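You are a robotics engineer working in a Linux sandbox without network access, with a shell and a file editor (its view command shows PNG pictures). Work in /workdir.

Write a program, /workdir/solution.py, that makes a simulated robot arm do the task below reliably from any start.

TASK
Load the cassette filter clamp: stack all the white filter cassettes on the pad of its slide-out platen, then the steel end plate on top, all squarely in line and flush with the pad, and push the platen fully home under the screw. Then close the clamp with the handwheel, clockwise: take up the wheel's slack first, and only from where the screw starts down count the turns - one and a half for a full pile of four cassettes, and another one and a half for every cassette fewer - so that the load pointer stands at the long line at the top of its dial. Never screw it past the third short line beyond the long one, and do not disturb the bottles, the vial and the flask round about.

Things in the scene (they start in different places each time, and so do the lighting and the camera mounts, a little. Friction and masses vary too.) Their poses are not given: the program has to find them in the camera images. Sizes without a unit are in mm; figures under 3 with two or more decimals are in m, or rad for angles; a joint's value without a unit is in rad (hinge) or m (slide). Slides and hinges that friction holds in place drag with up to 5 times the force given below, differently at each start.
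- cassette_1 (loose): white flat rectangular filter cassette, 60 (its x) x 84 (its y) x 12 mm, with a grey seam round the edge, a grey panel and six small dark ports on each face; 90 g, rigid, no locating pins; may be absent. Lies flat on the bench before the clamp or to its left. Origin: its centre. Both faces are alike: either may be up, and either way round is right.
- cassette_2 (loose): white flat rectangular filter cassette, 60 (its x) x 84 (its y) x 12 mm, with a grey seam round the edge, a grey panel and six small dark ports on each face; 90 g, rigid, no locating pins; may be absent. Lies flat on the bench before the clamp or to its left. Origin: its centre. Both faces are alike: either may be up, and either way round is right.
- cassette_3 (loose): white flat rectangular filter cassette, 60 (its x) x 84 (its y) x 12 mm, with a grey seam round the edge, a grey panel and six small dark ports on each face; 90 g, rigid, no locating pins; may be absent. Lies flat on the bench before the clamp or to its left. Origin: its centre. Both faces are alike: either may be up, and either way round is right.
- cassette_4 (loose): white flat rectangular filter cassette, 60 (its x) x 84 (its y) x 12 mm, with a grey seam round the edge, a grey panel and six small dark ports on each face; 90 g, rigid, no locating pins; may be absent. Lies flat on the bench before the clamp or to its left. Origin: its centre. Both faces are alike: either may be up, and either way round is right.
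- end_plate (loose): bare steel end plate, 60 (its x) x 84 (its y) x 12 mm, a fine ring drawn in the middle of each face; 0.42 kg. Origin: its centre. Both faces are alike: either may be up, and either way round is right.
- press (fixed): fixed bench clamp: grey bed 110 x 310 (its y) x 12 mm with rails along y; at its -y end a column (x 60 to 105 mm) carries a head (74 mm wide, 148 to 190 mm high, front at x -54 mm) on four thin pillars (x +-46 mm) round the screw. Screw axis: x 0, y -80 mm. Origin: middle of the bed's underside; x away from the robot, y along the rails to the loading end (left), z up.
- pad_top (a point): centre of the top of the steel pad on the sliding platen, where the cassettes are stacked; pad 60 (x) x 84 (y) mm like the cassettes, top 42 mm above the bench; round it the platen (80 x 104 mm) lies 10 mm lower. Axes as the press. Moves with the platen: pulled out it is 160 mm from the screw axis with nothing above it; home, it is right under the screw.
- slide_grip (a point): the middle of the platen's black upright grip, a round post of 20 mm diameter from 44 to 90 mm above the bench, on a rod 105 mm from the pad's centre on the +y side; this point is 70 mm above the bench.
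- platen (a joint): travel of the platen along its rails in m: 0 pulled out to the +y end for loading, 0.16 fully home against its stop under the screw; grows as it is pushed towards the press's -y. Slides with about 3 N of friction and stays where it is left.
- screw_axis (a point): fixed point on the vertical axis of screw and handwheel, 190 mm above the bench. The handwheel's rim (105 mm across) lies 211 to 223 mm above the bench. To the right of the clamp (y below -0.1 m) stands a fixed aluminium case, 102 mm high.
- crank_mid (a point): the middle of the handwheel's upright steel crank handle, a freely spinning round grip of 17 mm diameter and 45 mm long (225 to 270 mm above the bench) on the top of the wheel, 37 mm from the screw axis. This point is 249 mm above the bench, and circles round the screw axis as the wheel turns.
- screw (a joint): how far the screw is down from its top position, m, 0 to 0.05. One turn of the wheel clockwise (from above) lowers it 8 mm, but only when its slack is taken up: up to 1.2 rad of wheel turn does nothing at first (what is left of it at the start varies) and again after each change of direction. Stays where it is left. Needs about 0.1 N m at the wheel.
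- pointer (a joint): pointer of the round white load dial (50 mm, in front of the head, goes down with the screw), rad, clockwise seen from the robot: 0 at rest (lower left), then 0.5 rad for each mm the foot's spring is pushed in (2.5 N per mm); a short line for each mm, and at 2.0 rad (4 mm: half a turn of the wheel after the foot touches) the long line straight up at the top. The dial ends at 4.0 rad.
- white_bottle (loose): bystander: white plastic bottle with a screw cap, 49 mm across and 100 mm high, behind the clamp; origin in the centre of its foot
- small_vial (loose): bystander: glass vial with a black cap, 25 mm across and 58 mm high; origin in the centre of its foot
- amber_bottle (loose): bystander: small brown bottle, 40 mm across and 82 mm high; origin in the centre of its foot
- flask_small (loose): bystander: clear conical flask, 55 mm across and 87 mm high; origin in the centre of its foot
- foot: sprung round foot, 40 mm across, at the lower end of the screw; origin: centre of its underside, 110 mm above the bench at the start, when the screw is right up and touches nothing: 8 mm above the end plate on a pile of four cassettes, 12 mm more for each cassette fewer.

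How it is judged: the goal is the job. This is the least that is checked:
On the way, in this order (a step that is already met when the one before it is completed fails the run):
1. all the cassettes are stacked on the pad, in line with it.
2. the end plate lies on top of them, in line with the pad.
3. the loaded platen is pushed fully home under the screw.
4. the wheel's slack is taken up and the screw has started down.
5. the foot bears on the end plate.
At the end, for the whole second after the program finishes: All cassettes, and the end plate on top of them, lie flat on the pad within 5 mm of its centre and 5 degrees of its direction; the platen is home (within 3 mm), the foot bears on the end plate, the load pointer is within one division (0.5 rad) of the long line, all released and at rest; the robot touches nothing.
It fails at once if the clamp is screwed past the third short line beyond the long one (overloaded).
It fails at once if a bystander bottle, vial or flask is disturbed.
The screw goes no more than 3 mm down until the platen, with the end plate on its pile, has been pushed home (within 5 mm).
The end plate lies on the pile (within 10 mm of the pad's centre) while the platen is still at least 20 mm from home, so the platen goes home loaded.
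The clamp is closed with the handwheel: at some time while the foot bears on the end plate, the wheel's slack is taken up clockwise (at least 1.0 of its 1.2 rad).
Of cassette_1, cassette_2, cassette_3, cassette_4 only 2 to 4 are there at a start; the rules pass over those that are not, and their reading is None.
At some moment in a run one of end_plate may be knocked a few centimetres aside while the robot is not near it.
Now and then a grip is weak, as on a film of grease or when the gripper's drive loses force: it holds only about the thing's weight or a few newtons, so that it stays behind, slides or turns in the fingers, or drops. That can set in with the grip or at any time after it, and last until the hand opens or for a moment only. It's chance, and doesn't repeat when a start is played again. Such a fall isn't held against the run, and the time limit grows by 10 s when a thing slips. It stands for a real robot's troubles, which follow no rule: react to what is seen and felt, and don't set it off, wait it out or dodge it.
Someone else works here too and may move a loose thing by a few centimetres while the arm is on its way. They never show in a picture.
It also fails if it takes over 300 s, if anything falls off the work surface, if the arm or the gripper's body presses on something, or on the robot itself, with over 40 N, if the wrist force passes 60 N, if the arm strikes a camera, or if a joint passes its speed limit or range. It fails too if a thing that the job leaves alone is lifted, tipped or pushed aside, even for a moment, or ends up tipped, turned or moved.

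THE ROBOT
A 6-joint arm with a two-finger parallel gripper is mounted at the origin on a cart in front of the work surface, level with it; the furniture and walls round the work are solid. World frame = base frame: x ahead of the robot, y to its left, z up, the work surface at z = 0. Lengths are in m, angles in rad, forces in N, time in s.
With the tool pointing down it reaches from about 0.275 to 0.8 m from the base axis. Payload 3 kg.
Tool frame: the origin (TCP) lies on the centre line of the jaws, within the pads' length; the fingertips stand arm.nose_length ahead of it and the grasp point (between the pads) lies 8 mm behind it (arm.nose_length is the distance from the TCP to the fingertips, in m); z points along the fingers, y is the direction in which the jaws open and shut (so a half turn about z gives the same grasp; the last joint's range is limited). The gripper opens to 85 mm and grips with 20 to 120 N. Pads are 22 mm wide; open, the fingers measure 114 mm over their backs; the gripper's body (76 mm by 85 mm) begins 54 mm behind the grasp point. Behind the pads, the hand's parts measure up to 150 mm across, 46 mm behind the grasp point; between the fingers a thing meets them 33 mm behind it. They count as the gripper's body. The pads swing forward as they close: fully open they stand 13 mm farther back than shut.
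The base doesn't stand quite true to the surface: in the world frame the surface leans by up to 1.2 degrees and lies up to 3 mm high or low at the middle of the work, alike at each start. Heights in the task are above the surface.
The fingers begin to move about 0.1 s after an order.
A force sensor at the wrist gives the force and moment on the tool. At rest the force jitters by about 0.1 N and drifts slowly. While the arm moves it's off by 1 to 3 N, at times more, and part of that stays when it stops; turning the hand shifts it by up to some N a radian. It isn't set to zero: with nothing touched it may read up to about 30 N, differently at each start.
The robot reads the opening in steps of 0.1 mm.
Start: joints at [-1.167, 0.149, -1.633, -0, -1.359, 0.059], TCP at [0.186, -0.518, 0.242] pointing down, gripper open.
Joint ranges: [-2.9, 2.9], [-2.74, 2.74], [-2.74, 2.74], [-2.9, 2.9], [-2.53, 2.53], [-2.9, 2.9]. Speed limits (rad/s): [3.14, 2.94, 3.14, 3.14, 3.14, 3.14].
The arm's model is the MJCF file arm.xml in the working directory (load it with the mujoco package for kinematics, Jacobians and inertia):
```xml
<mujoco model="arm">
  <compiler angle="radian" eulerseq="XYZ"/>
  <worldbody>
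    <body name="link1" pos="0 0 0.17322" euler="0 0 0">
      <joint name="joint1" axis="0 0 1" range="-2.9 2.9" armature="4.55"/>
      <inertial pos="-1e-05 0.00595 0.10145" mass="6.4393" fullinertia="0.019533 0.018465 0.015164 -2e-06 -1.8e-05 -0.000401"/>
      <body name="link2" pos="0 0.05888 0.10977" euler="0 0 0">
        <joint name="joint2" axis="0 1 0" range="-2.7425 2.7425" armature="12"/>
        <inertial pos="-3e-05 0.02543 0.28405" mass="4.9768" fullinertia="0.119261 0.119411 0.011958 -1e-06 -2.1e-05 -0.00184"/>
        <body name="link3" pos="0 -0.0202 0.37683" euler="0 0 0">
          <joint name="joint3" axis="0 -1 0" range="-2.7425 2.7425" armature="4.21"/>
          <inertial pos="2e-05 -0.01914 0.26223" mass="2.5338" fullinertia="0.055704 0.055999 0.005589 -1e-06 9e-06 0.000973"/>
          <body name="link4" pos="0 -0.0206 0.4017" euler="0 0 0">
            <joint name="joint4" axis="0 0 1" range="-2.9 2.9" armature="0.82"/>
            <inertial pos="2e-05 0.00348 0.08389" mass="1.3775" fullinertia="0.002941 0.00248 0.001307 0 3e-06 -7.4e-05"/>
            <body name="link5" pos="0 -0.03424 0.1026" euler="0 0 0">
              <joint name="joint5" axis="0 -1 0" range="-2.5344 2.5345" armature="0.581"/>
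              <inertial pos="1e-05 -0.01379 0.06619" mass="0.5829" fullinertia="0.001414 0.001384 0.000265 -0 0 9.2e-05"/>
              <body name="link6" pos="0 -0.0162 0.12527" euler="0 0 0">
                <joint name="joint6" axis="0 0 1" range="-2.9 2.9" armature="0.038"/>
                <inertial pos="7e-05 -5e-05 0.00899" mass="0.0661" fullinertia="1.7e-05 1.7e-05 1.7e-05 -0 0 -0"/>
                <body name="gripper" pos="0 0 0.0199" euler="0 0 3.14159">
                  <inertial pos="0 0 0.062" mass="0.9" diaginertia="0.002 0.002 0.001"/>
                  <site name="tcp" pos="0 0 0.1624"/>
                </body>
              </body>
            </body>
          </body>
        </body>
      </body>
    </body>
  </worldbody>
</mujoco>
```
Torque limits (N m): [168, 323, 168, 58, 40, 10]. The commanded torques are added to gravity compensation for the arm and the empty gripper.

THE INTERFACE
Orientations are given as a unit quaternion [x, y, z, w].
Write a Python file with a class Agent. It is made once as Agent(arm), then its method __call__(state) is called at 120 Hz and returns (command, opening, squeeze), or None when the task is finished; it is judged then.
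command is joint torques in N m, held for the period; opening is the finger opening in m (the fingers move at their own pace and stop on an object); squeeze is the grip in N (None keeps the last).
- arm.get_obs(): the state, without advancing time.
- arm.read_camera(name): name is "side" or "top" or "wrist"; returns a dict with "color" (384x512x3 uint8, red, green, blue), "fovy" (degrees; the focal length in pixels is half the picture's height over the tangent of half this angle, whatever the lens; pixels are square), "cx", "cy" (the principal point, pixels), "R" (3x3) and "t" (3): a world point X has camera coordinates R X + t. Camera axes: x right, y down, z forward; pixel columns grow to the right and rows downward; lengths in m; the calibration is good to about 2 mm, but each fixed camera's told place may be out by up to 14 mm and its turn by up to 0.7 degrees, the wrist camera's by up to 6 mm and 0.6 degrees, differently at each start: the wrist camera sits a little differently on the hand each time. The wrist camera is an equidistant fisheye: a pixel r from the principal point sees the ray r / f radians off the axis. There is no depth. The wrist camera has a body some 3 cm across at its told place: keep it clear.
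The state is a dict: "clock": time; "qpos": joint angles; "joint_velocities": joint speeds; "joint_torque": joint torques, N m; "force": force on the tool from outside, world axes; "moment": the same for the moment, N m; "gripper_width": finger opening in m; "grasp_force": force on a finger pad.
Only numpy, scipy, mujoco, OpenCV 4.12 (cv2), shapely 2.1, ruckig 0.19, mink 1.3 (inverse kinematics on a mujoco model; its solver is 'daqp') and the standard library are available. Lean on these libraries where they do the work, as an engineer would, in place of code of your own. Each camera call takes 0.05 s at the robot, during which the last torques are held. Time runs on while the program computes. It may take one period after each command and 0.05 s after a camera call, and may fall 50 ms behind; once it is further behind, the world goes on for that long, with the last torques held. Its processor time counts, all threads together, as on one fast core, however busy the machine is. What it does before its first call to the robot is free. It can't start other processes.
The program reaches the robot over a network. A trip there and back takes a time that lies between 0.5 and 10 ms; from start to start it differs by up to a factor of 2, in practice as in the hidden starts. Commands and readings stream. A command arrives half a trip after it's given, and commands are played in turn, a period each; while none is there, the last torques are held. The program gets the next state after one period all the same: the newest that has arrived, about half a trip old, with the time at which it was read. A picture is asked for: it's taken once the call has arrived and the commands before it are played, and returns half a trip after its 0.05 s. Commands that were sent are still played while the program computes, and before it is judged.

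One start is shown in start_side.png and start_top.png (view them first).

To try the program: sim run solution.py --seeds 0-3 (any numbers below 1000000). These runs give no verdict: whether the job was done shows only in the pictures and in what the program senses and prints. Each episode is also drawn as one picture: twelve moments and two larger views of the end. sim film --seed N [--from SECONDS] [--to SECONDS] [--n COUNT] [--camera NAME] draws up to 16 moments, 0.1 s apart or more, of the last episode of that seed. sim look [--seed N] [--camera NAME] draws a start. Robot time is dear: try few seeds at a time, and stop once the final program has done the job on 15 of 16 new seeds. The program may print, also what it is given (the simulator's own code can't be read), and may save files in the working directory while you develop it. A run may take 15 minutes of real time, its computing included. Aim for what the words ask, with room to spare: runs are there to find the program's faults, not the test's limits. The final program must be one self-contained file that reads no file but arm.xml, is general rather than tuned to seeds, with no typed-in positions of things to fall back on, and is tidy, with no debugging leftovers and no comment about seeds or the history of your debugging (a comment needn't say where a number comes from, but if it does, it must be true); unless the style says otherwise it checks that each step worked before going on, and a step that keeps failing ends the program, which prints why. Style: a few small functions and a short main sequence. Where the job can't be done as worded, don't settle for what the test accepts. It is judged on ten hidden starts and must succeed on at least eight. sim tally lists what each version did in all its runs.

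```bash
cd /workdir; ls -la; sim --help; cat arm.xml | head -5; nproc; python -V
```

View /workdir/start_side.png

View /workdir/start_top.png

```text
total 516
drwxr-xr-x  3 agent agent   4096 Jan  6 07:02 .
drwxr-xr-x 23 root  root    4096 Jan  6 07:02 ..
-rw-r--r--  1 agent agent   2088 Jan  1  1970 arm.xml
drwxr-xr-x  2 agent agent   4096 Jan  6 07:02 pics
-rw-r--r--  1 agent agent 235147 Jan  1  1970 start_side.png
-rw-r--r--  1 agent agent 273383 Jan  1  1970 start_top.png
usage: sim [-h] {run,look,film,tally} ...

positional arguments:
  {run,look,film,tally}

options:
  -h, --help            show this help message and exit
<mujoco model="arm">
  <compiler angle="radian" eulerseq="XYZ"/>
  <worldbody>
    <body name="link1" pos="0 0 0.17322" euler="0 0 0">
      <joint name="joint1" axis="0 0 1" range="-2.9 2.9" armature="4.55"/>
4
Python 3.13.15
```

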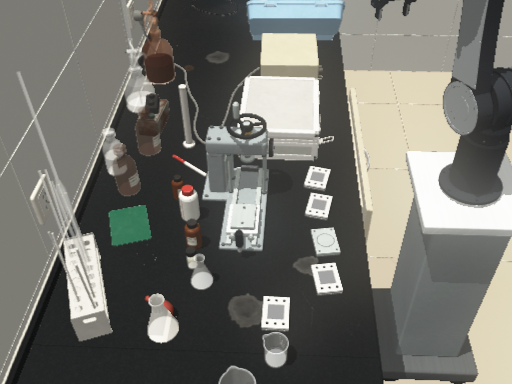

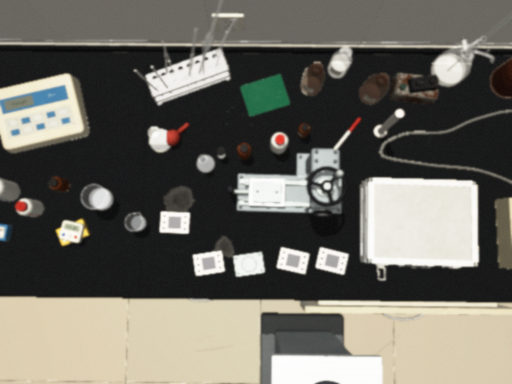

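```bash
cd /workdir; for c in run look film tally; do sim $c --help; done; ls pics; for s in 1 2 3; do sim look --seed $s; done; sim look --seed 1 --camera wrist; pip list 2>/dev/null
```

```text
usage: sim run [-h] [--seeds SEEDS] [--film] program

positional arguments:
  program

options:
  -h, --help     show this help message and exit
  --seeds SEEDS
  --film
usage: sim look [-h] [--seed SEED] [--camera CAMERA]

options:
  -h, --help       show this help message and exit
  --seed SEED
  --camera CAMERA
usage: sim film [-h] [--seed SEED] [--from START] [--to STOP] [--n N]
                [--camera CAMERA]

options:
  -h, --help       show this help message and exit
  --seed SEED
  --from START
  --to STOP
  --n N
  --camera CAMERA
usage: sim tally [-h] [program]

positional arguments:
  program

options:
  -h, --help  show this help message and exit
picture: /workdir/pics/look_1.png
picture: /workdir/pics/look_2.png
picture: /workdir/pics/look_3.png
picture: /workdir/pics/look_4.png
```

View /workdir/pics/look_1.png

View /workdir/pics/look_2.png

View /workdir/pics/look_3.png

View /workdir/pics/look_4.png

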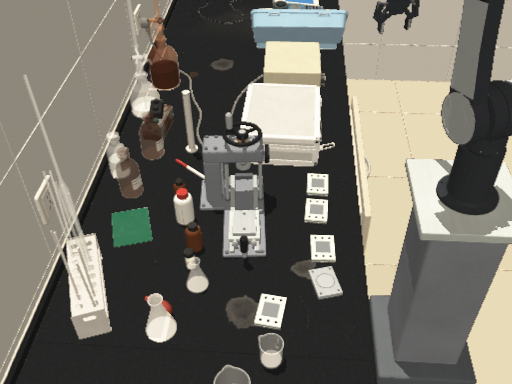

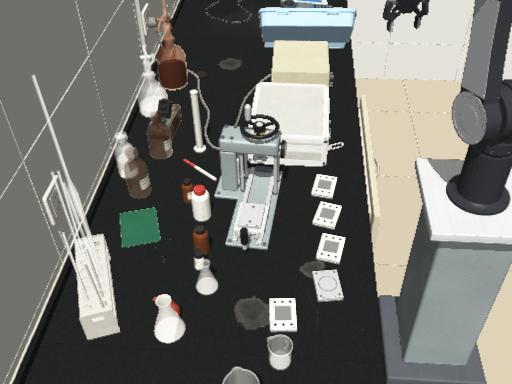

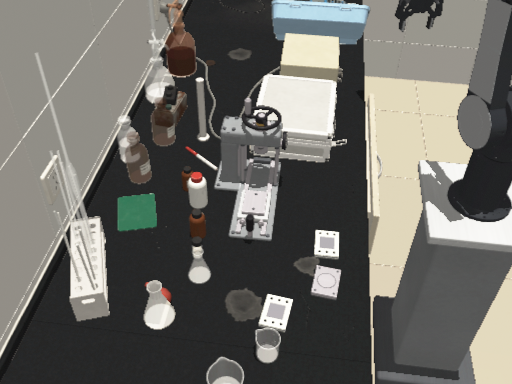

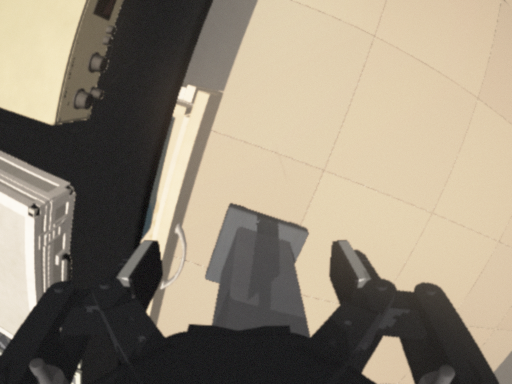

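```bash
mkdir -p /workdir/dev/data; cd /workdir; cat > dev/probe0.py <<'E'
import numpy as np, mujoco, pickle, time
class Agent:
    def __init__(s, arm):
        s.arm=arm
        print([a for a in dir(arm) if not a.startswith('__')], arm.nose_length)
        m=mujoco.MjModel.from_xml_path('arm.xml'); d=mujoco.MjData(m)
        st=arm.get_obs(); print(st)
        d.qpos[:]=st['qpos']; mujoco.mj_forward(m,d)
        p=d.site_xpos[0]; R=d.site_xmat[0].reshape(3,3); print(p,R)
        out={}
        for n in ['top','side','wrist']:
            c=arm.read_camera(n); out[n]=c
            print(n,{k:v for k,v in c.items() if k!='color'}, 'pos',-np.array(c['R']).T@c['t'])
        c=out['wrist']; print('cam in tool',R.T@(-c['R'].T@c['t']-p), R.T@c['R'].T)
        pickle.dump(out,open('dev/data/p0_%d.pkl'%time.time(),'wb'))
    def __call__(s,st): return None
E
sim run dev/probe0.py --seeds 1; ls dev/data
```

```text
seed 1: ran (1.45 s)
  peaks (forces smoothed over 0.04 s; joint_speed as a share of its limit): {'wrist_N': 0.02, 'joint_speed': 0.0}
  printed:
    ['MotionError', 'get_obs', 'nose_length', 'read_camera'] 0.011
    {'clock': 0.0, 'qpos': array([-1.16710344e+00,  1.49610976e-01, -1.63354539e+00,  7.80816295e-05,
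           -1.35949691e+00,  5.89007128e-02]), 'joint_velocities': array([-3.72184403e-04,  3.88302346e-04, -1.71227443e-03, -9.02168607e-05,
            2.14602735e-03,  1.65618274e-03]), 'joint_torque': array([ 1.35918576e-01, -2.54559899e+01,  2.01471551e+01, -7.17955503e-01,
            1.97855971e-02,  3.61655689e-02]), 'force': array([  2.46435733, -15.13279809,  -6.93919509]), 'moment': array([ 0.04390416, -0.00239168,  0.02980528]), 'grasp_force': 0.0, 'gripper_width': 0.08544600000000001}
    [ 0.18584562 -0.51739925  0.24174675] [[ 3.37987951e-01 -9.41150373e-01 -3.46421515e-04]
     [-9.41149836e-01 -3.37988128e-01  1.00535356e-03]
     [-1.06327524e-03 -1.37628384e-05 -9.99999435e-01]]
    top {'fovy': 42.766354665724506, 'cx': 248.75247543832648, 'cy': 191.54937749538215, 'R': array([[-0.01897679, -0.99979982,  0.00633982],
           [-0.99698299,  0.01844523, -0.07539694],
           [ 0.07526491, -0.00775148, -0.99713345]]), 't': array([0.23757006, 0.57060651, 1.42166346])} pos [0.46639192 0.23801754 1.45910402]
    side {'fovy': 38.29120862559703, 'cx': 257.19689463924595, 'cy': 193.72670357305995, 'R': array([[-0.99798251, -0.06344633, -0.00233919],
           [-0.04042032,  0.66334289, -0.74722313],
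           [ 0.04896025, -0.74562107, -0.66456912]]), 't': array([0.5900708 , 0.00326983, 1.57282535])} pos [0.51200659 1.20800052 1.04907473]
    wrist {'fovy': 65.32000485508524, 'cx': 255.47280688890305, 'cy': 186.50716372228126, 'R': array([[-9.40899585e-01, -3.38685543e-01, -2.72372544e-04],
           [-3.24846376e-01,  9.02224985e-01,  2.83663371e-01],
           [-9.58269414e-02,  2.66987227e-01, -9.58923885e-01]]), 't': array([-0.00092912,  0.49071442,  0.53342666])} pos [ 0.20964924 -0.5854676   0.3723176 ]
    cam in tool [ 0.07196902  0.00060171 -0.13064746] [[ 7.41409868e-04 -9.59224670e-01 -2.82643737e-01]
     [ 9.99999692e-01  7.84050490e-04 -3.77540046e-05]
     [ 2.57821533e-04 -2.82643622e-01  9.59224956e-01]]
1 run
p0_1799219019.pkl
```

```bash
cd /workdir; cat > dev/motion.py <<'E'
import numpy as np, mujoco, pickle, time
from scipy.spatial.transform import Rotation as Rot
DT=1/120
def down(yaw,tilt=0.):
    c,s=np.cos(yaw),np.sin(yaw)
    return np.array([[c,s,0],[s,-c,0],[0,0,-1.]])@Rot.from_rotvec([0,-tilt,0]).as_matrix()
class Base:
    def __init__(s, arm):
        s.arm=arm
        s.m=mujoco.MjModel.from_xml_path('arm.xml'); s.d=mujoco.MjData(s.m)
        s.st=arm.get_obs(); s.q=s.st['qpos'].copy(); s.v=np.zeros(6); s.I=np.zeros(6)
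        s.p,s.R=s.fk(s.q); s.open=0.085; s.sq=40; s.log=[]; s.pics=[]
        s.gen=s.main()
    def fk(s,q):
        s.d.qpos[:]=q; mujoco.mj_kinematics(s.m,s.d); mujoco.mj_comPos(s.m,s.d)
        return s.d.site_xpos[0].copy(), s.d.site_xmat[0].reshape(3,3).copy()
    def jac(s):
        J=np.zeros((6,6)); mujoco.mj_jacSite(s.m,s.d,J[:3],J[3:],0); return J
    def step(s,p,R):
        q=s.q.copy()
        for _ in range(2):
            p0,R0=s.fk(q); q+=np.linalg.solve(s.jac(),np.r_[p-p0,Rot.from_matrix(R@R0.T).as_rotvec()])
        v=(q-s.q)/DT; a=(v-s.v)/DT
        e=s.q-s.st['qpos']; ev=s.v-s.st['joint_velocities']
        s.q,s.v,s.p,s.R=q,v,p,R
        s.d.qpos[:]=s.st['qpos']; s.d.qvel[:]=0; mujoco.mj_forward(s.m,s.d); g=s.d.qfrc_bias.copy()
        s.d.qvel[:]=v; mujoco.mj_forward(s.m,s.d)
        M=np.zeros((6,6)); mujoco.mj_fullM(s.m,s.d,M) if s.newapi else mujoco.mj_fullM(s.m,M,s.d.qM)
        s.I+=DT*e*600
        tau=M@(a+220*e+25*ev+s.I)+s.d.qfrc_bias-g
        s.log.append(dict(s.st,qd=q,vd=v,ad=a,tau=tau,p=p))
        yield tau
    newapi=not hasattr(mujoco.MjData,'qM')
    def move(s,p,R,T):
        p0,R0=s.p,s.R; w=Rot.from_matrix(R@R0.T).as_rotvec(); n=int(T/DT)
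        for i in range(1,n+1):
            u=i/n; u=u**3*(10-15*u+6*u*u)
            yield from s.step(p0+u*(np.array(p)-p0),Rot.from_rotvec(u*w).as_matrix()@R0)
    def wait(s,T):
        for i in range(int(T/DT)): yield from s.step(s.p,s.R)
    def snap(s,n='wrist'):
        c=s.arm.read_camera(n); c['name']=n; c['q']=s.st['qpos']; c['tool']=s.fk(s.st['qpos']); c['w']=s.st['gripper_width']; s.pics.append(c)
    def __call__(s,st):
        s.st=st
        tau=next(s.gen,None)
        if tau is None:
            pickle.dump((s.log,s.pics),open('dev/data/%s_%d.pkl'%(s.tag,time.time()*10),'wb')); return None
        return tau,s.open,s.sq
E
python -c "
import mujoco;print(mujoco.__version__, hasattr(mujoco.MjData,'qM'), mujoco.mj_fullM.__doc__)"
cat > dev/v.py <<'E'
import pickle,glob,cv2,numpy as np
o=pickle.load(open(glob.glob('dev/data/p0*')[0],'rb'))
cv2.imwrite('dev/a.png',cv2.resize(o['top']['color'][100:300,110:410,::-1],None,fx=4,fy=4,interpolation=cv2.INTER_CUBIC))
c=o['top'];f=192/np.tan(np.radians(c['fovy']/2));C=-c['R'].T@c['t']
print(f)
E
python dev/v.py
```

View /workdir/dev/a.png

```text
3.10.0 True mj_fullM(m: mujoco._structs.MjModel, d: mujoco._structs.MjData, dst: typing.Annotated[numpy.typing.NDArray[numpy.float64], "[m, n]", "flags.writeable", "flags.c_contiguous"]) -> None

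Convert sparse inertia matrix into full (i.e. dense) matrix.

490.3500022969565
```

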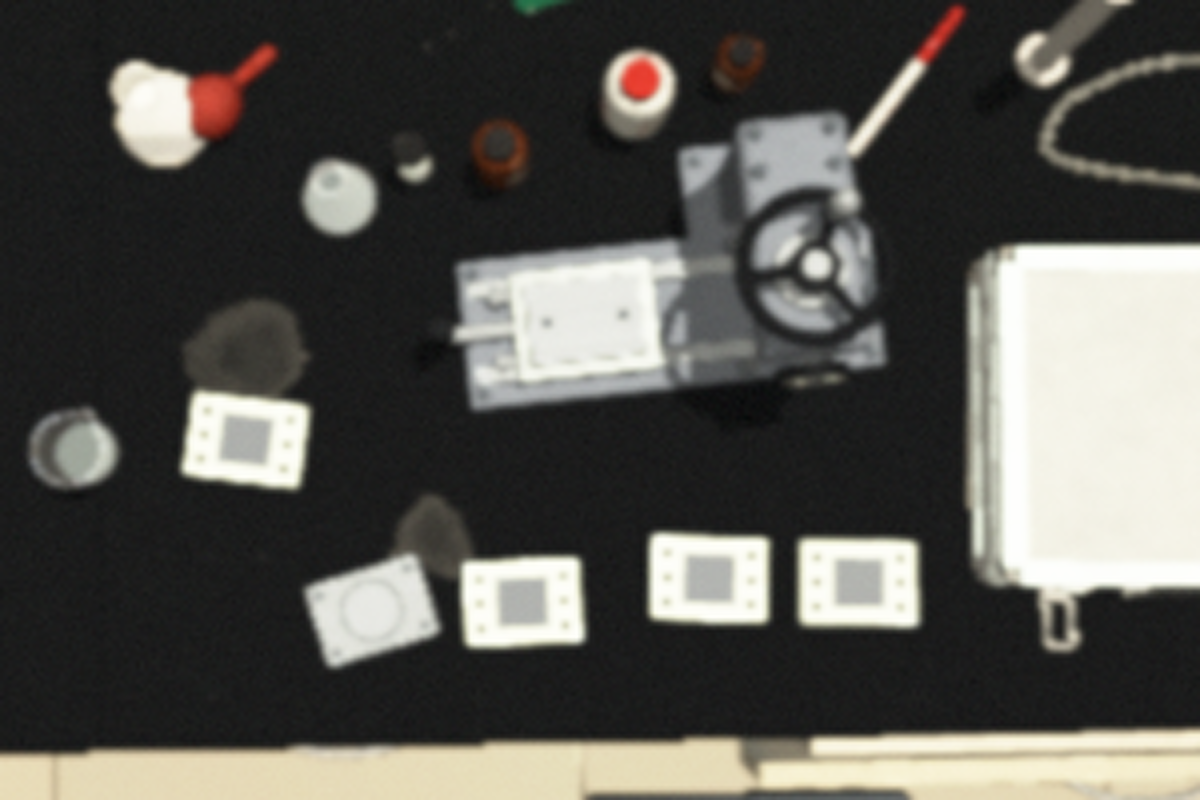

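```bash
cd /workdir; sed -i 's/ if s.newapi else mujoco.mj_fullM(s.m,M,s.d.qM)//; /newapi=/d' dev/motion.py
cat >> dev/v.py <<'E'
def bp(u,v,z):
    d=c['R'].T@np.array([(110+u/4-.5-c['cx'])/f,(100+v/4-.5-c['cy'])/f,1]); return (C+d*(z-C[2])/d[2]).round(3)
for a in [(585,320,.042),(816,265,.22),(847,200,.27),(245,440,.012),(372,610,.012),(860,582,.012),(75,450,.05),(500,150,.05),(340,200,0),(1100,735,0),(970,400,.1)]: print(a,bp(*a))
E
python dev/v.py
```

```text
490.3500022969565
(585, 320, 0.042) [0.608 0.206 0.042]
(816, 265, 0.22) [0.623 0.062 0.22 ]
(847, 200, 0.27) [0.656 0.049 0.27 ]
(245, 440, 0.012) [0.527 0.458 0.012]
(372, 610, 0.012) [0.4   0.366 0.012]
(860, 582, 0.012) [0.414 0.007 0.012]
(75, 450, 0.05) [0.52  0.574 0.05 ]
(500, 150, 0.05) [0.732 0.265 0.05 ]
(340, 200, 0) [0.706 0.387 0.   ]
(1100, 735, 0) [ 0.298 -0.168  0.   ]
(970, 400, 0.1) [ 0.542 -0.059  0.1  ]
```

```bash
cd /workdir; cat dev/motion.py > dev/probe1.py; cat >> dev/probe1.py <<'E'
class Agent(Base):
    tag='p1'
    def look(s,p,R,T=1.6):
        yield from s.move(p,R,T); yield from s.wait(.3); s.snap(); yield from s.wait(.2)
    def main(s):
        s.snap('top'); s.snap('side')
        h=np.pi/2
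        yield from s.move([.40,-.2,.36],down(0),2)
        yield from s.look([.42,.1,.33],down(h),2)
        yield from s.look([.42,.1,.12],down(h))
        yield from s.look([.42,.33,.12],down(h))
        yield from s.look([.40,.366,.05],down(h))
        yield from s.look([.5,.3,.2],down(h))
        yield from s.look([.608,.23,.2],down(h))
        yield from s.look([.608,.23,.12],down(h))
        yield from s.look([.608,.26,.15],down(np.pi))
        yield from s.look([.608,.26,.15],down(h))
        yield from s.look([.608,.26,.15],down(0))
        yield from s.look([.608,.26,.33],down(h))
        yield from s.look([.623,.07,.33],down(h))
        yield from s.look([.56,.07,.33],down(np.pi))
        yield from s.look([.46,.07,.22],down(np.pi,.6),2)
        s.open=0
        yield from s.wait(1); s.snap()
E
python -c "
import sys;sys.path.insert(0,'dev')
from motion import *
print(down(np.pi,.6).round(2))"
```

```text
[[-0.83  0.    0.56]
 [ 0.    1.   -0.  ]
 [-0.56  0.   -0.83]]
```

```bash
cd /workdir; sim run dev/probe1.py --seeds 1; cat > dev/sheet.py <<'E'
import pickle,glob,cv2,numpy as np,sys
def sheet(ims,fn,cols=3):
    ims=list(ims)
    while len(ims)%cols: ims.append(ims[0]*0)
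    cv2.imwrite(fn,np.vstack([np.hstack(ims[i:i+cols]) for i in range(0,len(ims),cols)])[:,:,::-1])
if __name__=='__main__':
    log,pics=pickle.load(open(sorted(glob.glob('dev/data/p1*'))[-1],'rb'))
    sheet([p['color'] for p in pics[2:11]],'dev/a.png'); sheet([p['color'] for p in pics[11:]],'dev/b.png')
E
python dev/sheet.py; python -c "import matplotlib"
```

View /workdir/dev/a.png

View /workdir/dev/b.png

```text
seed 1: ran (35.36 s)
  peaks (forces smoothed over 0.04 s; joint_speed as a share of its limit): {'wrist_N': 0.93, 'joint_speed': 0.64}
seed 1 drawn, picture: /workdir/pics/film_2_1.png
1 run
Traceback (most recent call last):
  File "<string>", line 1, in <module>
    import matplotlib
ModuleNotFoundError: No module named 'matplotlib'
```

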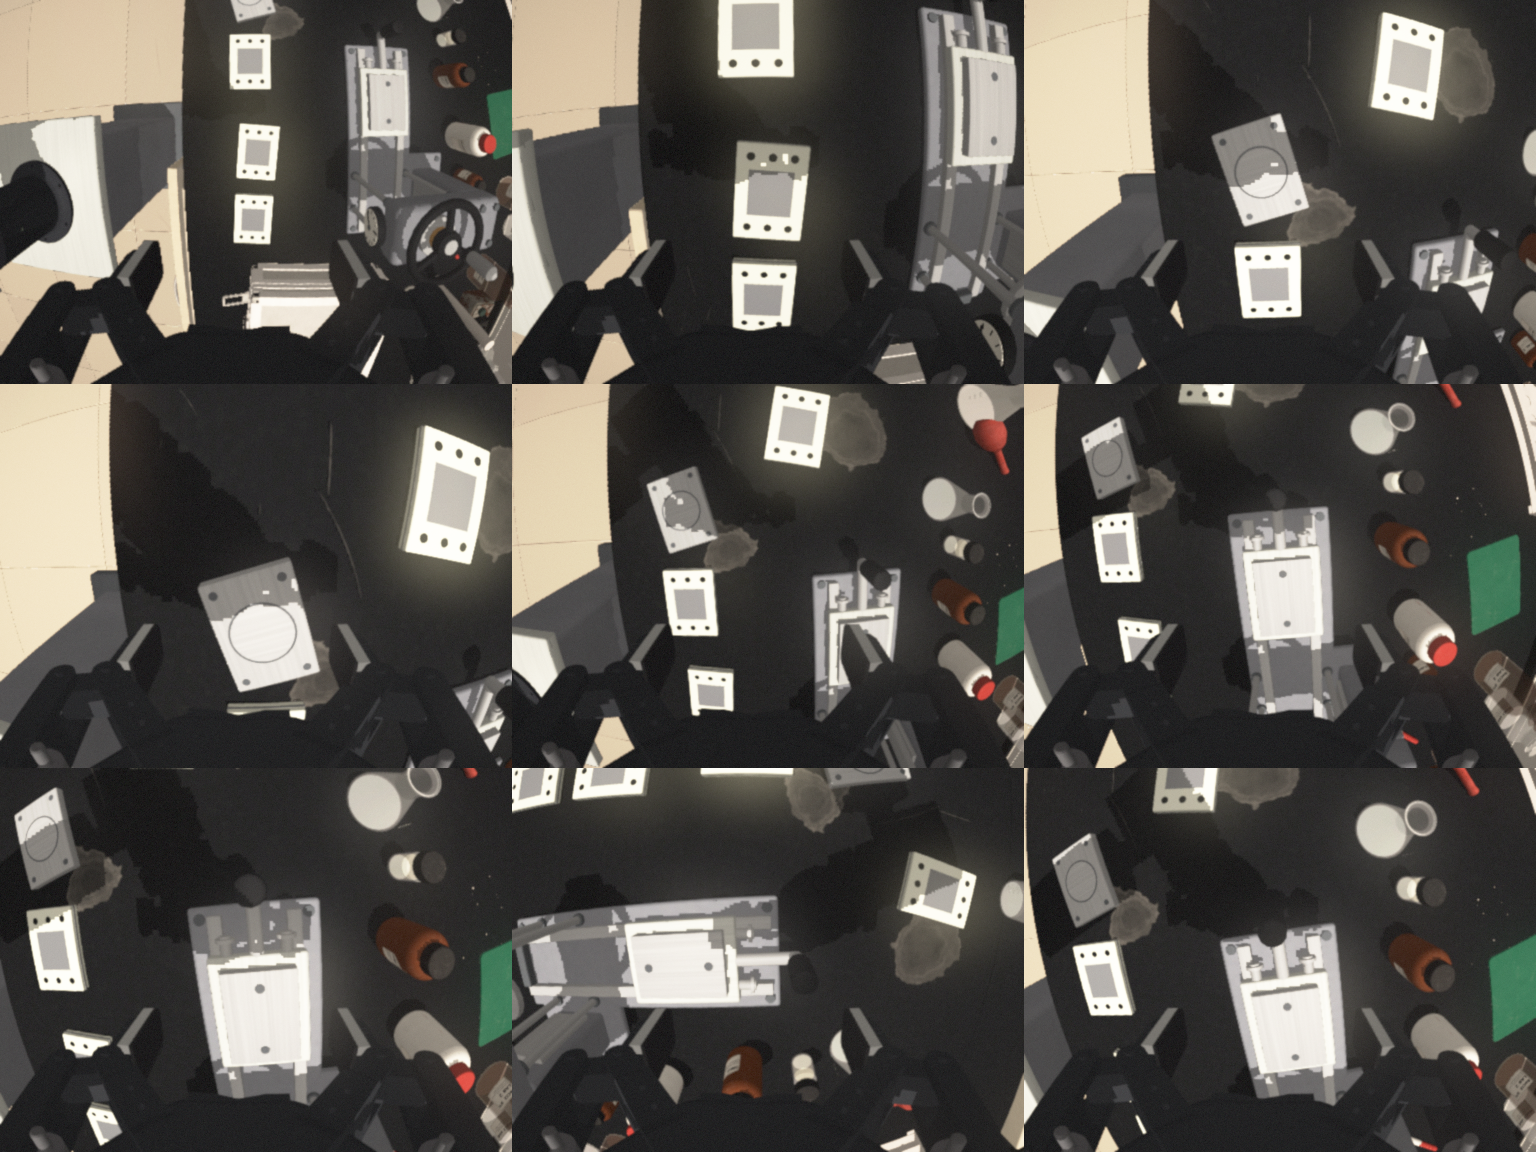

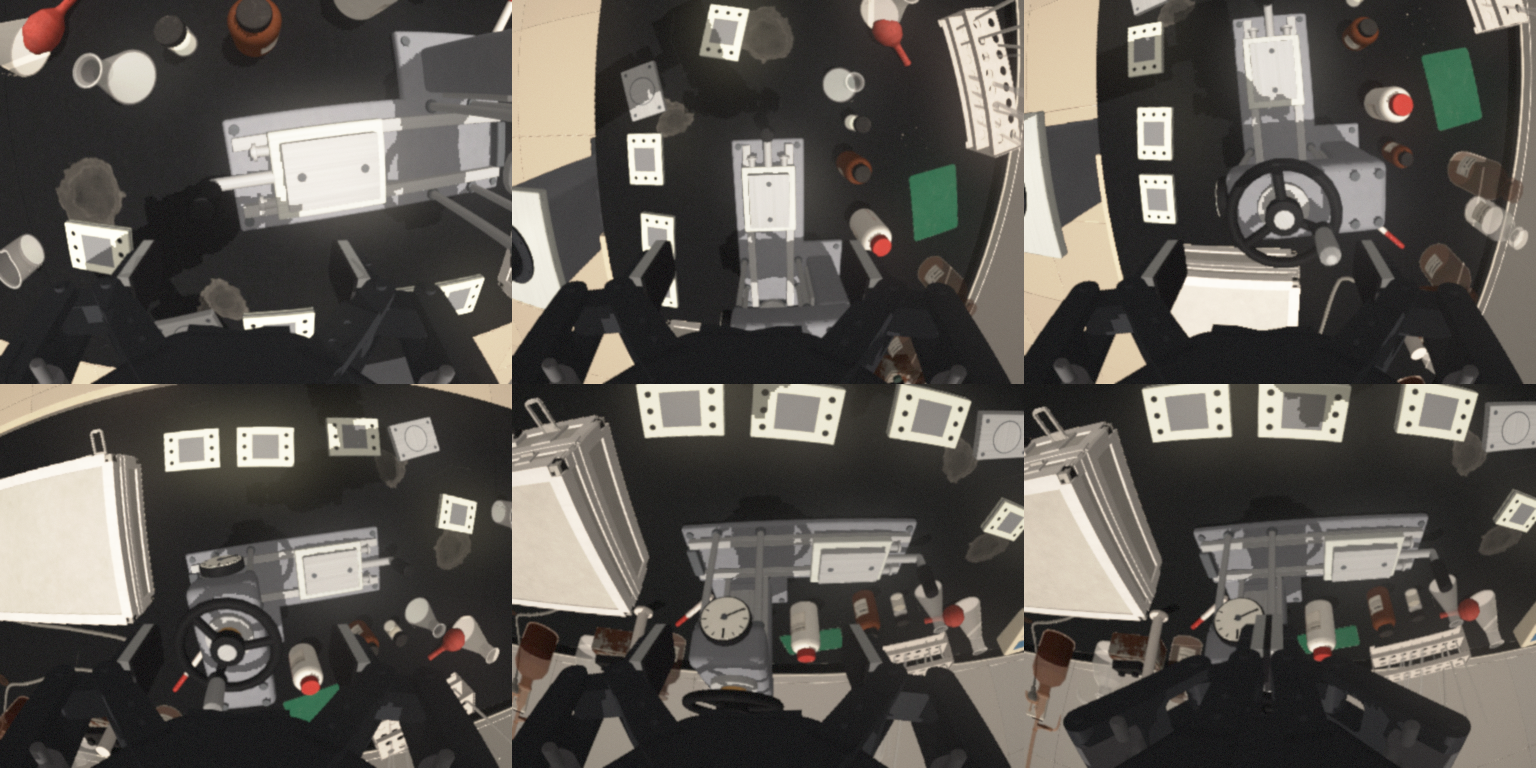

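```bash
cd /workdir; cat > dev/plot.py <<'E'
import cv2,numpy as np
def plot(t,rows,fn,W=1500,H=170):
    out=[]; cols=[(200,0,0),(0,150,0),(0,0,220),(0,160,200),(180,0,180),(0,0,0)]
    t=np.array(t)
    for name,Y in rows:
        Y=np.array(Y,float).reshape(len(t),-1); im=np.full((H,W,3),255,np.uint8); lo,hi=Y.min(),Y.max()+1e-9
        X=(t-t[0])/(t[-1]-t[0])*(W-1)
        step=max(1,int((t[-1]-t[0])/20))
        for s in np.arange(np.ceil(t[0]),t[-1],step):
            x=int((s-t[0])/(t[-1]-t[0])*(W-1)); cv2.line(im,(x,0),(x,H),(225,225,225)); cv2.putText(im,'%g'%s,(x,H-3),0,.35,(0,0,0))
        y0=int(H-5-(0-lo)/(hi-lo)*(H-10)); cv2.line(im,(0,y0),(W,y0),(180,180,180))
        for k in range(Y.shape[1]): cv2.polylines(im,[np.c_[X,H-5-(Y[:,k]-lo)/(hi-lo)*(H-10)].astype(np.int32)],False,cols[k%6],1)
        cv2.putText(im,'%s [%.4g, %.4g]'%(name,lo,hi),(5,14),0,.5,(0,0,0)); im[-1]=0; out.append(im)
    cv2.imwrite(fn,np.vstack(out))
E
cat > dev/an1.py <<'E'
import pickle,glob,numpy as np,sys
sys.path.insert(0,'dev')
from plot import plot
from scipy.spatial.transform import Rotation as Rot
import mujoco
log,pics=pickle.load(open(sorted(glob.glob('dev/data/p1*'))[-1],'rb'))
G=lambda k:np.array([l[k] for l in log])
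t=G('clock'); e=G('qd')-G('vd')/120-G('qpos')
plot(t,[('e123',e[:,:3]),('e456',e[:,3:]),('v',G('vd')),('tau123',G('tau')[:,:3]),('tau456',G('tau')[:,3:]),('F',G('force')-G('force')[0]),('M',G('moment'))],'dev/a.png')
print(np.unique(np.diff(t).round(3),return_counts=True))
for c in pics[2:]:
    p,R=c['tool']; print((R.T@(-c['R'].T@c['t']-p)*1e3).round(2), Rot.from_matrix(R.T@c['R'].T).as_rotvec().round(4),c['w'])
E
python dev/an1.py
```

View /workdir/dev/a.png

```text
(array([0.008, 0.058, 0.067, 0.108]), array([3968,   13,    1,    1]))
[  71.97    0.6  -130.65] [-0.2248 -0.225   1.5583] 0.085023
[  71.97    0.6  -130.65] [-0.2248 -0.225   1.5583] 0.085023
[  71.97    0.6  -130.65] [-0.2248 -0.225   1.5583] 0.085023
[  71.97    0.6  -130.65] [-0.2248 -0.225   1.5583] 0.085023
[  71.97    0.6  -130.65] [-0.2248 -0.225   1.5583] 0.085023
[  71.97    0.6  -130.65] [-0.2248 -0.225   1.5583] 0.085023
[  71.97    0.6  -130.65] [-0.2248 -0.225   1.5583] 0.085023
[  71.97    0.6  -130.65] [-0.2248 -0.225   1.5583] 0.085023
[  71.97    0.6  -130.65] [-0.2248 -0.225   1.5583] 0.085023
[  71.97    0.6  -130.65] [-0.2248 -0.225   1.5583] 0.085023
[  71.97    0.6  -130.65] [-0.2248 -0.225   1.5583] 0.085023
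[  71.97    0.6  -130.65] [-0.2248 -0.225   1.5583] 0.085023
[  71.97    0.6  -130.65] [-0.2248 -0.225   1.5583] 0.085023
[  71.97    0.6  -130.65] [-0.2248 -0.225   1.5583] 0.085023
[  71.97    0.6  -130.65] [-0.2248 -0.225   1.5583] 0.0
```

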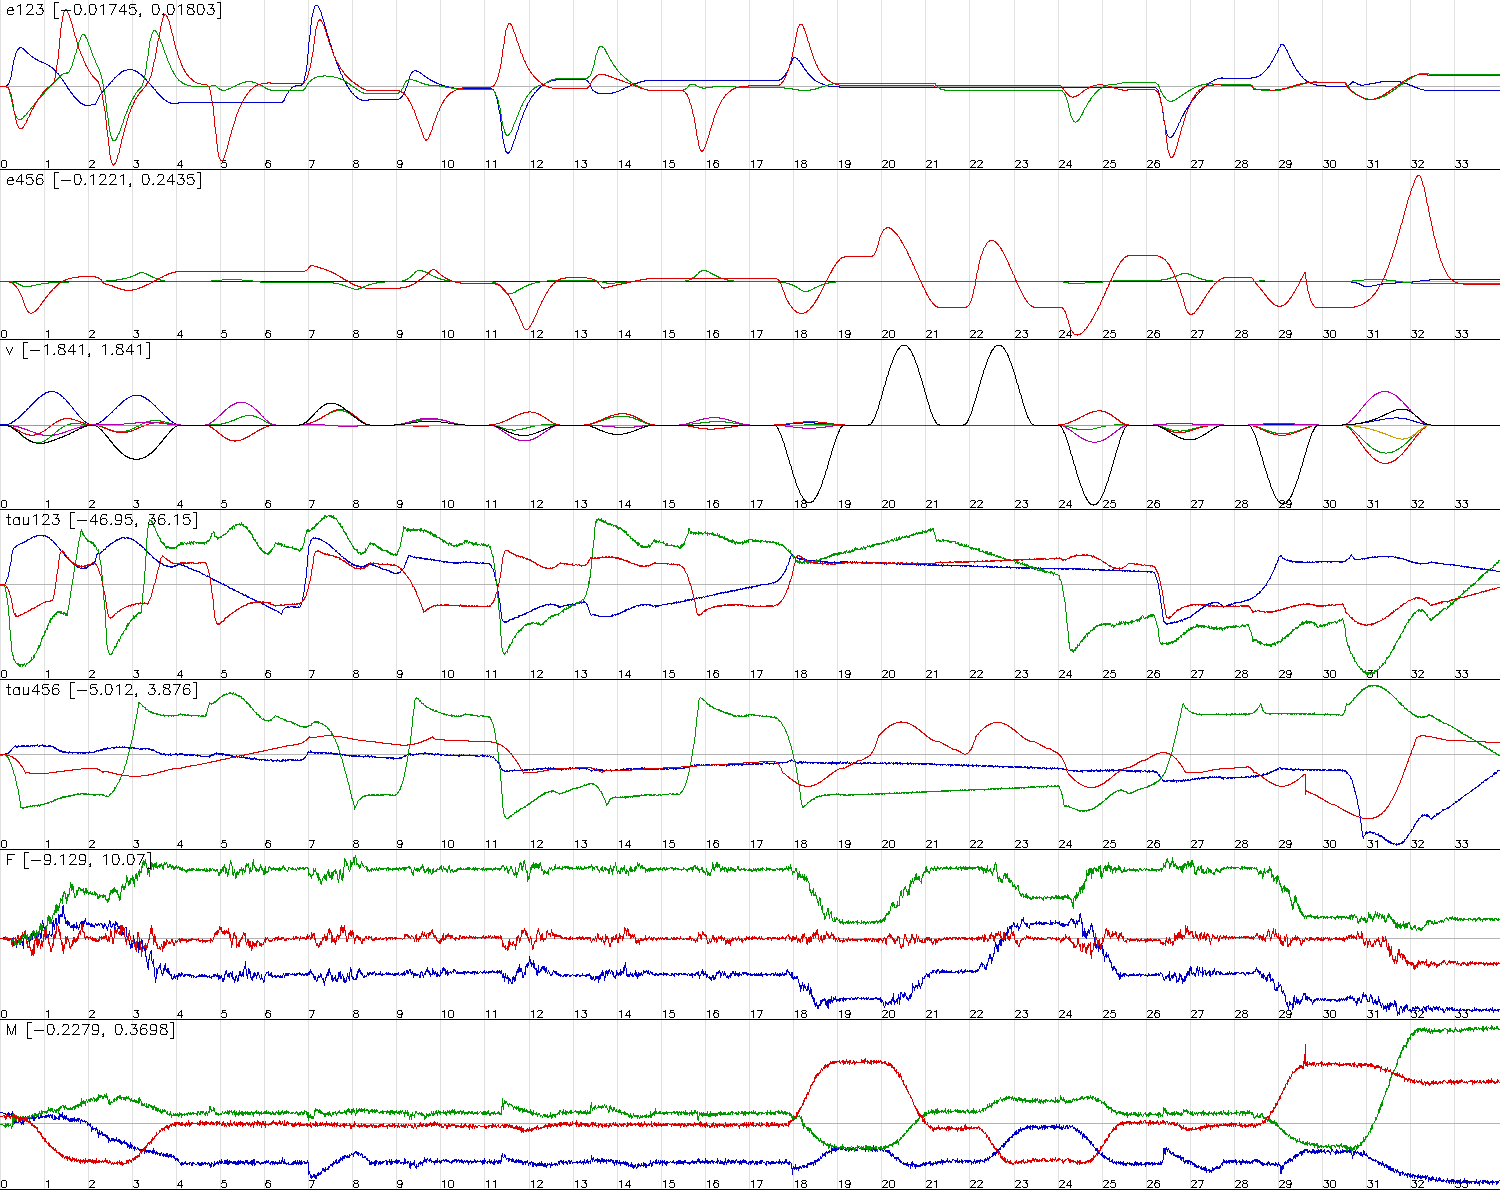

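```bash
cd /workdir; cat >> dev/an1.py <<'E'
m=mujoco.MjModel.from_xml_path('arm.xml'); d=mujoco.MjData(m)
from scipy.signal import savgol_filter as sg
q=G('qpos');v=G('joint_velocities');a=sg(v,13,2,deriv=1,delta=1/120,axis=0);tau=G('tau')
res=[];gr=[]
for i in range(len(t)):
    d.qpos[:]=q[i];d.qvel[:]=0;d.qacc[:]=0;mujoco.mj_inverse(m,d);g=d.qfrc_bias.copy()
    d.qvel[:]=v[i];mujoco.mj_forward(m,d);M=np.zeros((6,6));mujoco.mj_fullM(m,d,M)
    res.append(tau[max(i-2,0)]-M@a[i]-d.qfrc_bias+g);gr.append(g)
res=np.array(res);gr=np.array(gr);print(np.diag(M), v[-100:].std(0), q[-100:].std(0))
import cv2
ims=[]
for j in range(6):
    k=abs(v[:,j])>.02
    A=np.c_[np.sign(v[k,j]),v[k,j],np.sign(v[k,j])*abs(gr[k,j]),np.ones(k.sum())]
    x=np.linalg.lstsq(A,res[k,j],rcond=None)[0];print(j,x.round(3),(A@x-res[k,j]).std())
    im=np.full((400,500,3),255,np.uint8); vm=abs(v[:,j]).max(); rm=abs(res[:,j]).max()
    for a_,b in zip(v[:,j],res[:,j]): cv2.circle(im,(int(250+240*a_/vm),int(200-190*b/rm)),1,(0,0,0))
    cv2.putText(im,'%.2f %.2f'%(vm,rm),(5,15),0,.5,(0,0,255)); ims.append(im)
from sheet import sheet
sheet(ims,'dev/a.png')
print(G('joint_torque')[500:2000:200]-gr[500:2000:200], tau[500:2000:200])
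E
python dev/an1.py | tail -24
```

View /workdir/dev/a.png

```text
   2.97670216e+00  5.85721285e-01]
 [ 1.02157494e+01  1.88831578e+01 -1.09373431e+01 -4.31047544e-02
   2.03706288e+00  7.53336976e-01]
 [-1.08195266e+01 -1.43973228e+01  1.09987064e+01 -7.90854487e-01
  -2.07816930e+00 -8.42002619e-01]
 [-1.08228343e+01  2.10728902e+01  9.72035514e+00 -7.88568399e-01
  -2.27462542e+00 -7.76075193e-01]
 [-5.04763650e+00  2.58183236e+01 -1.13517931e+01 -5.47418300e-01
   2.54766068e+00 -6.25385107e-01]] [[ 8.76412670e+00  2.14668862e+01  1.12023015e+01  3.78653310e-02
   2.21658579e+00 -6.50508025e-01]
 [-1.02652687e+01  1.66985643e+01 -9.11347529e+00 -2.82146661e-01
   1.95094787e+00  2.16716666e-01]
 [ 1.61098240e+01  3.14326399e+01  1.36192828e+01 -6.04127315e-04
   1.89539308e-01  1.00955599e+00]
 [ 1.42564349e+01  2.87515940e+01 -2.68882532e+00  1.08175831e-02
   3.06202872e+00  6.07079060e-01]
 [ 9.76580350e+00  1.85935072e+01 -1.10503778e+01 -1.29423814e-01
   1.98442221e+00  7.15716376e-01]
 [-1.07570940e+01 -1.24886992e+01  1.05852191e+01 -7.64138342e-01
  -2.10447489e+00 -7.70872925e-01]
 [-1.05685392e+01  2.04328442e+01  9.69117047e+00 -7.52569447e-01
  -2.27023143e+00 -8.09593694e-01]
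 [-4.80428821e+00  2.56234375e+01 -1.16125410e+01 -5.30680463e-01
   2.53961696e+00 -5.56788670e-01]]
```

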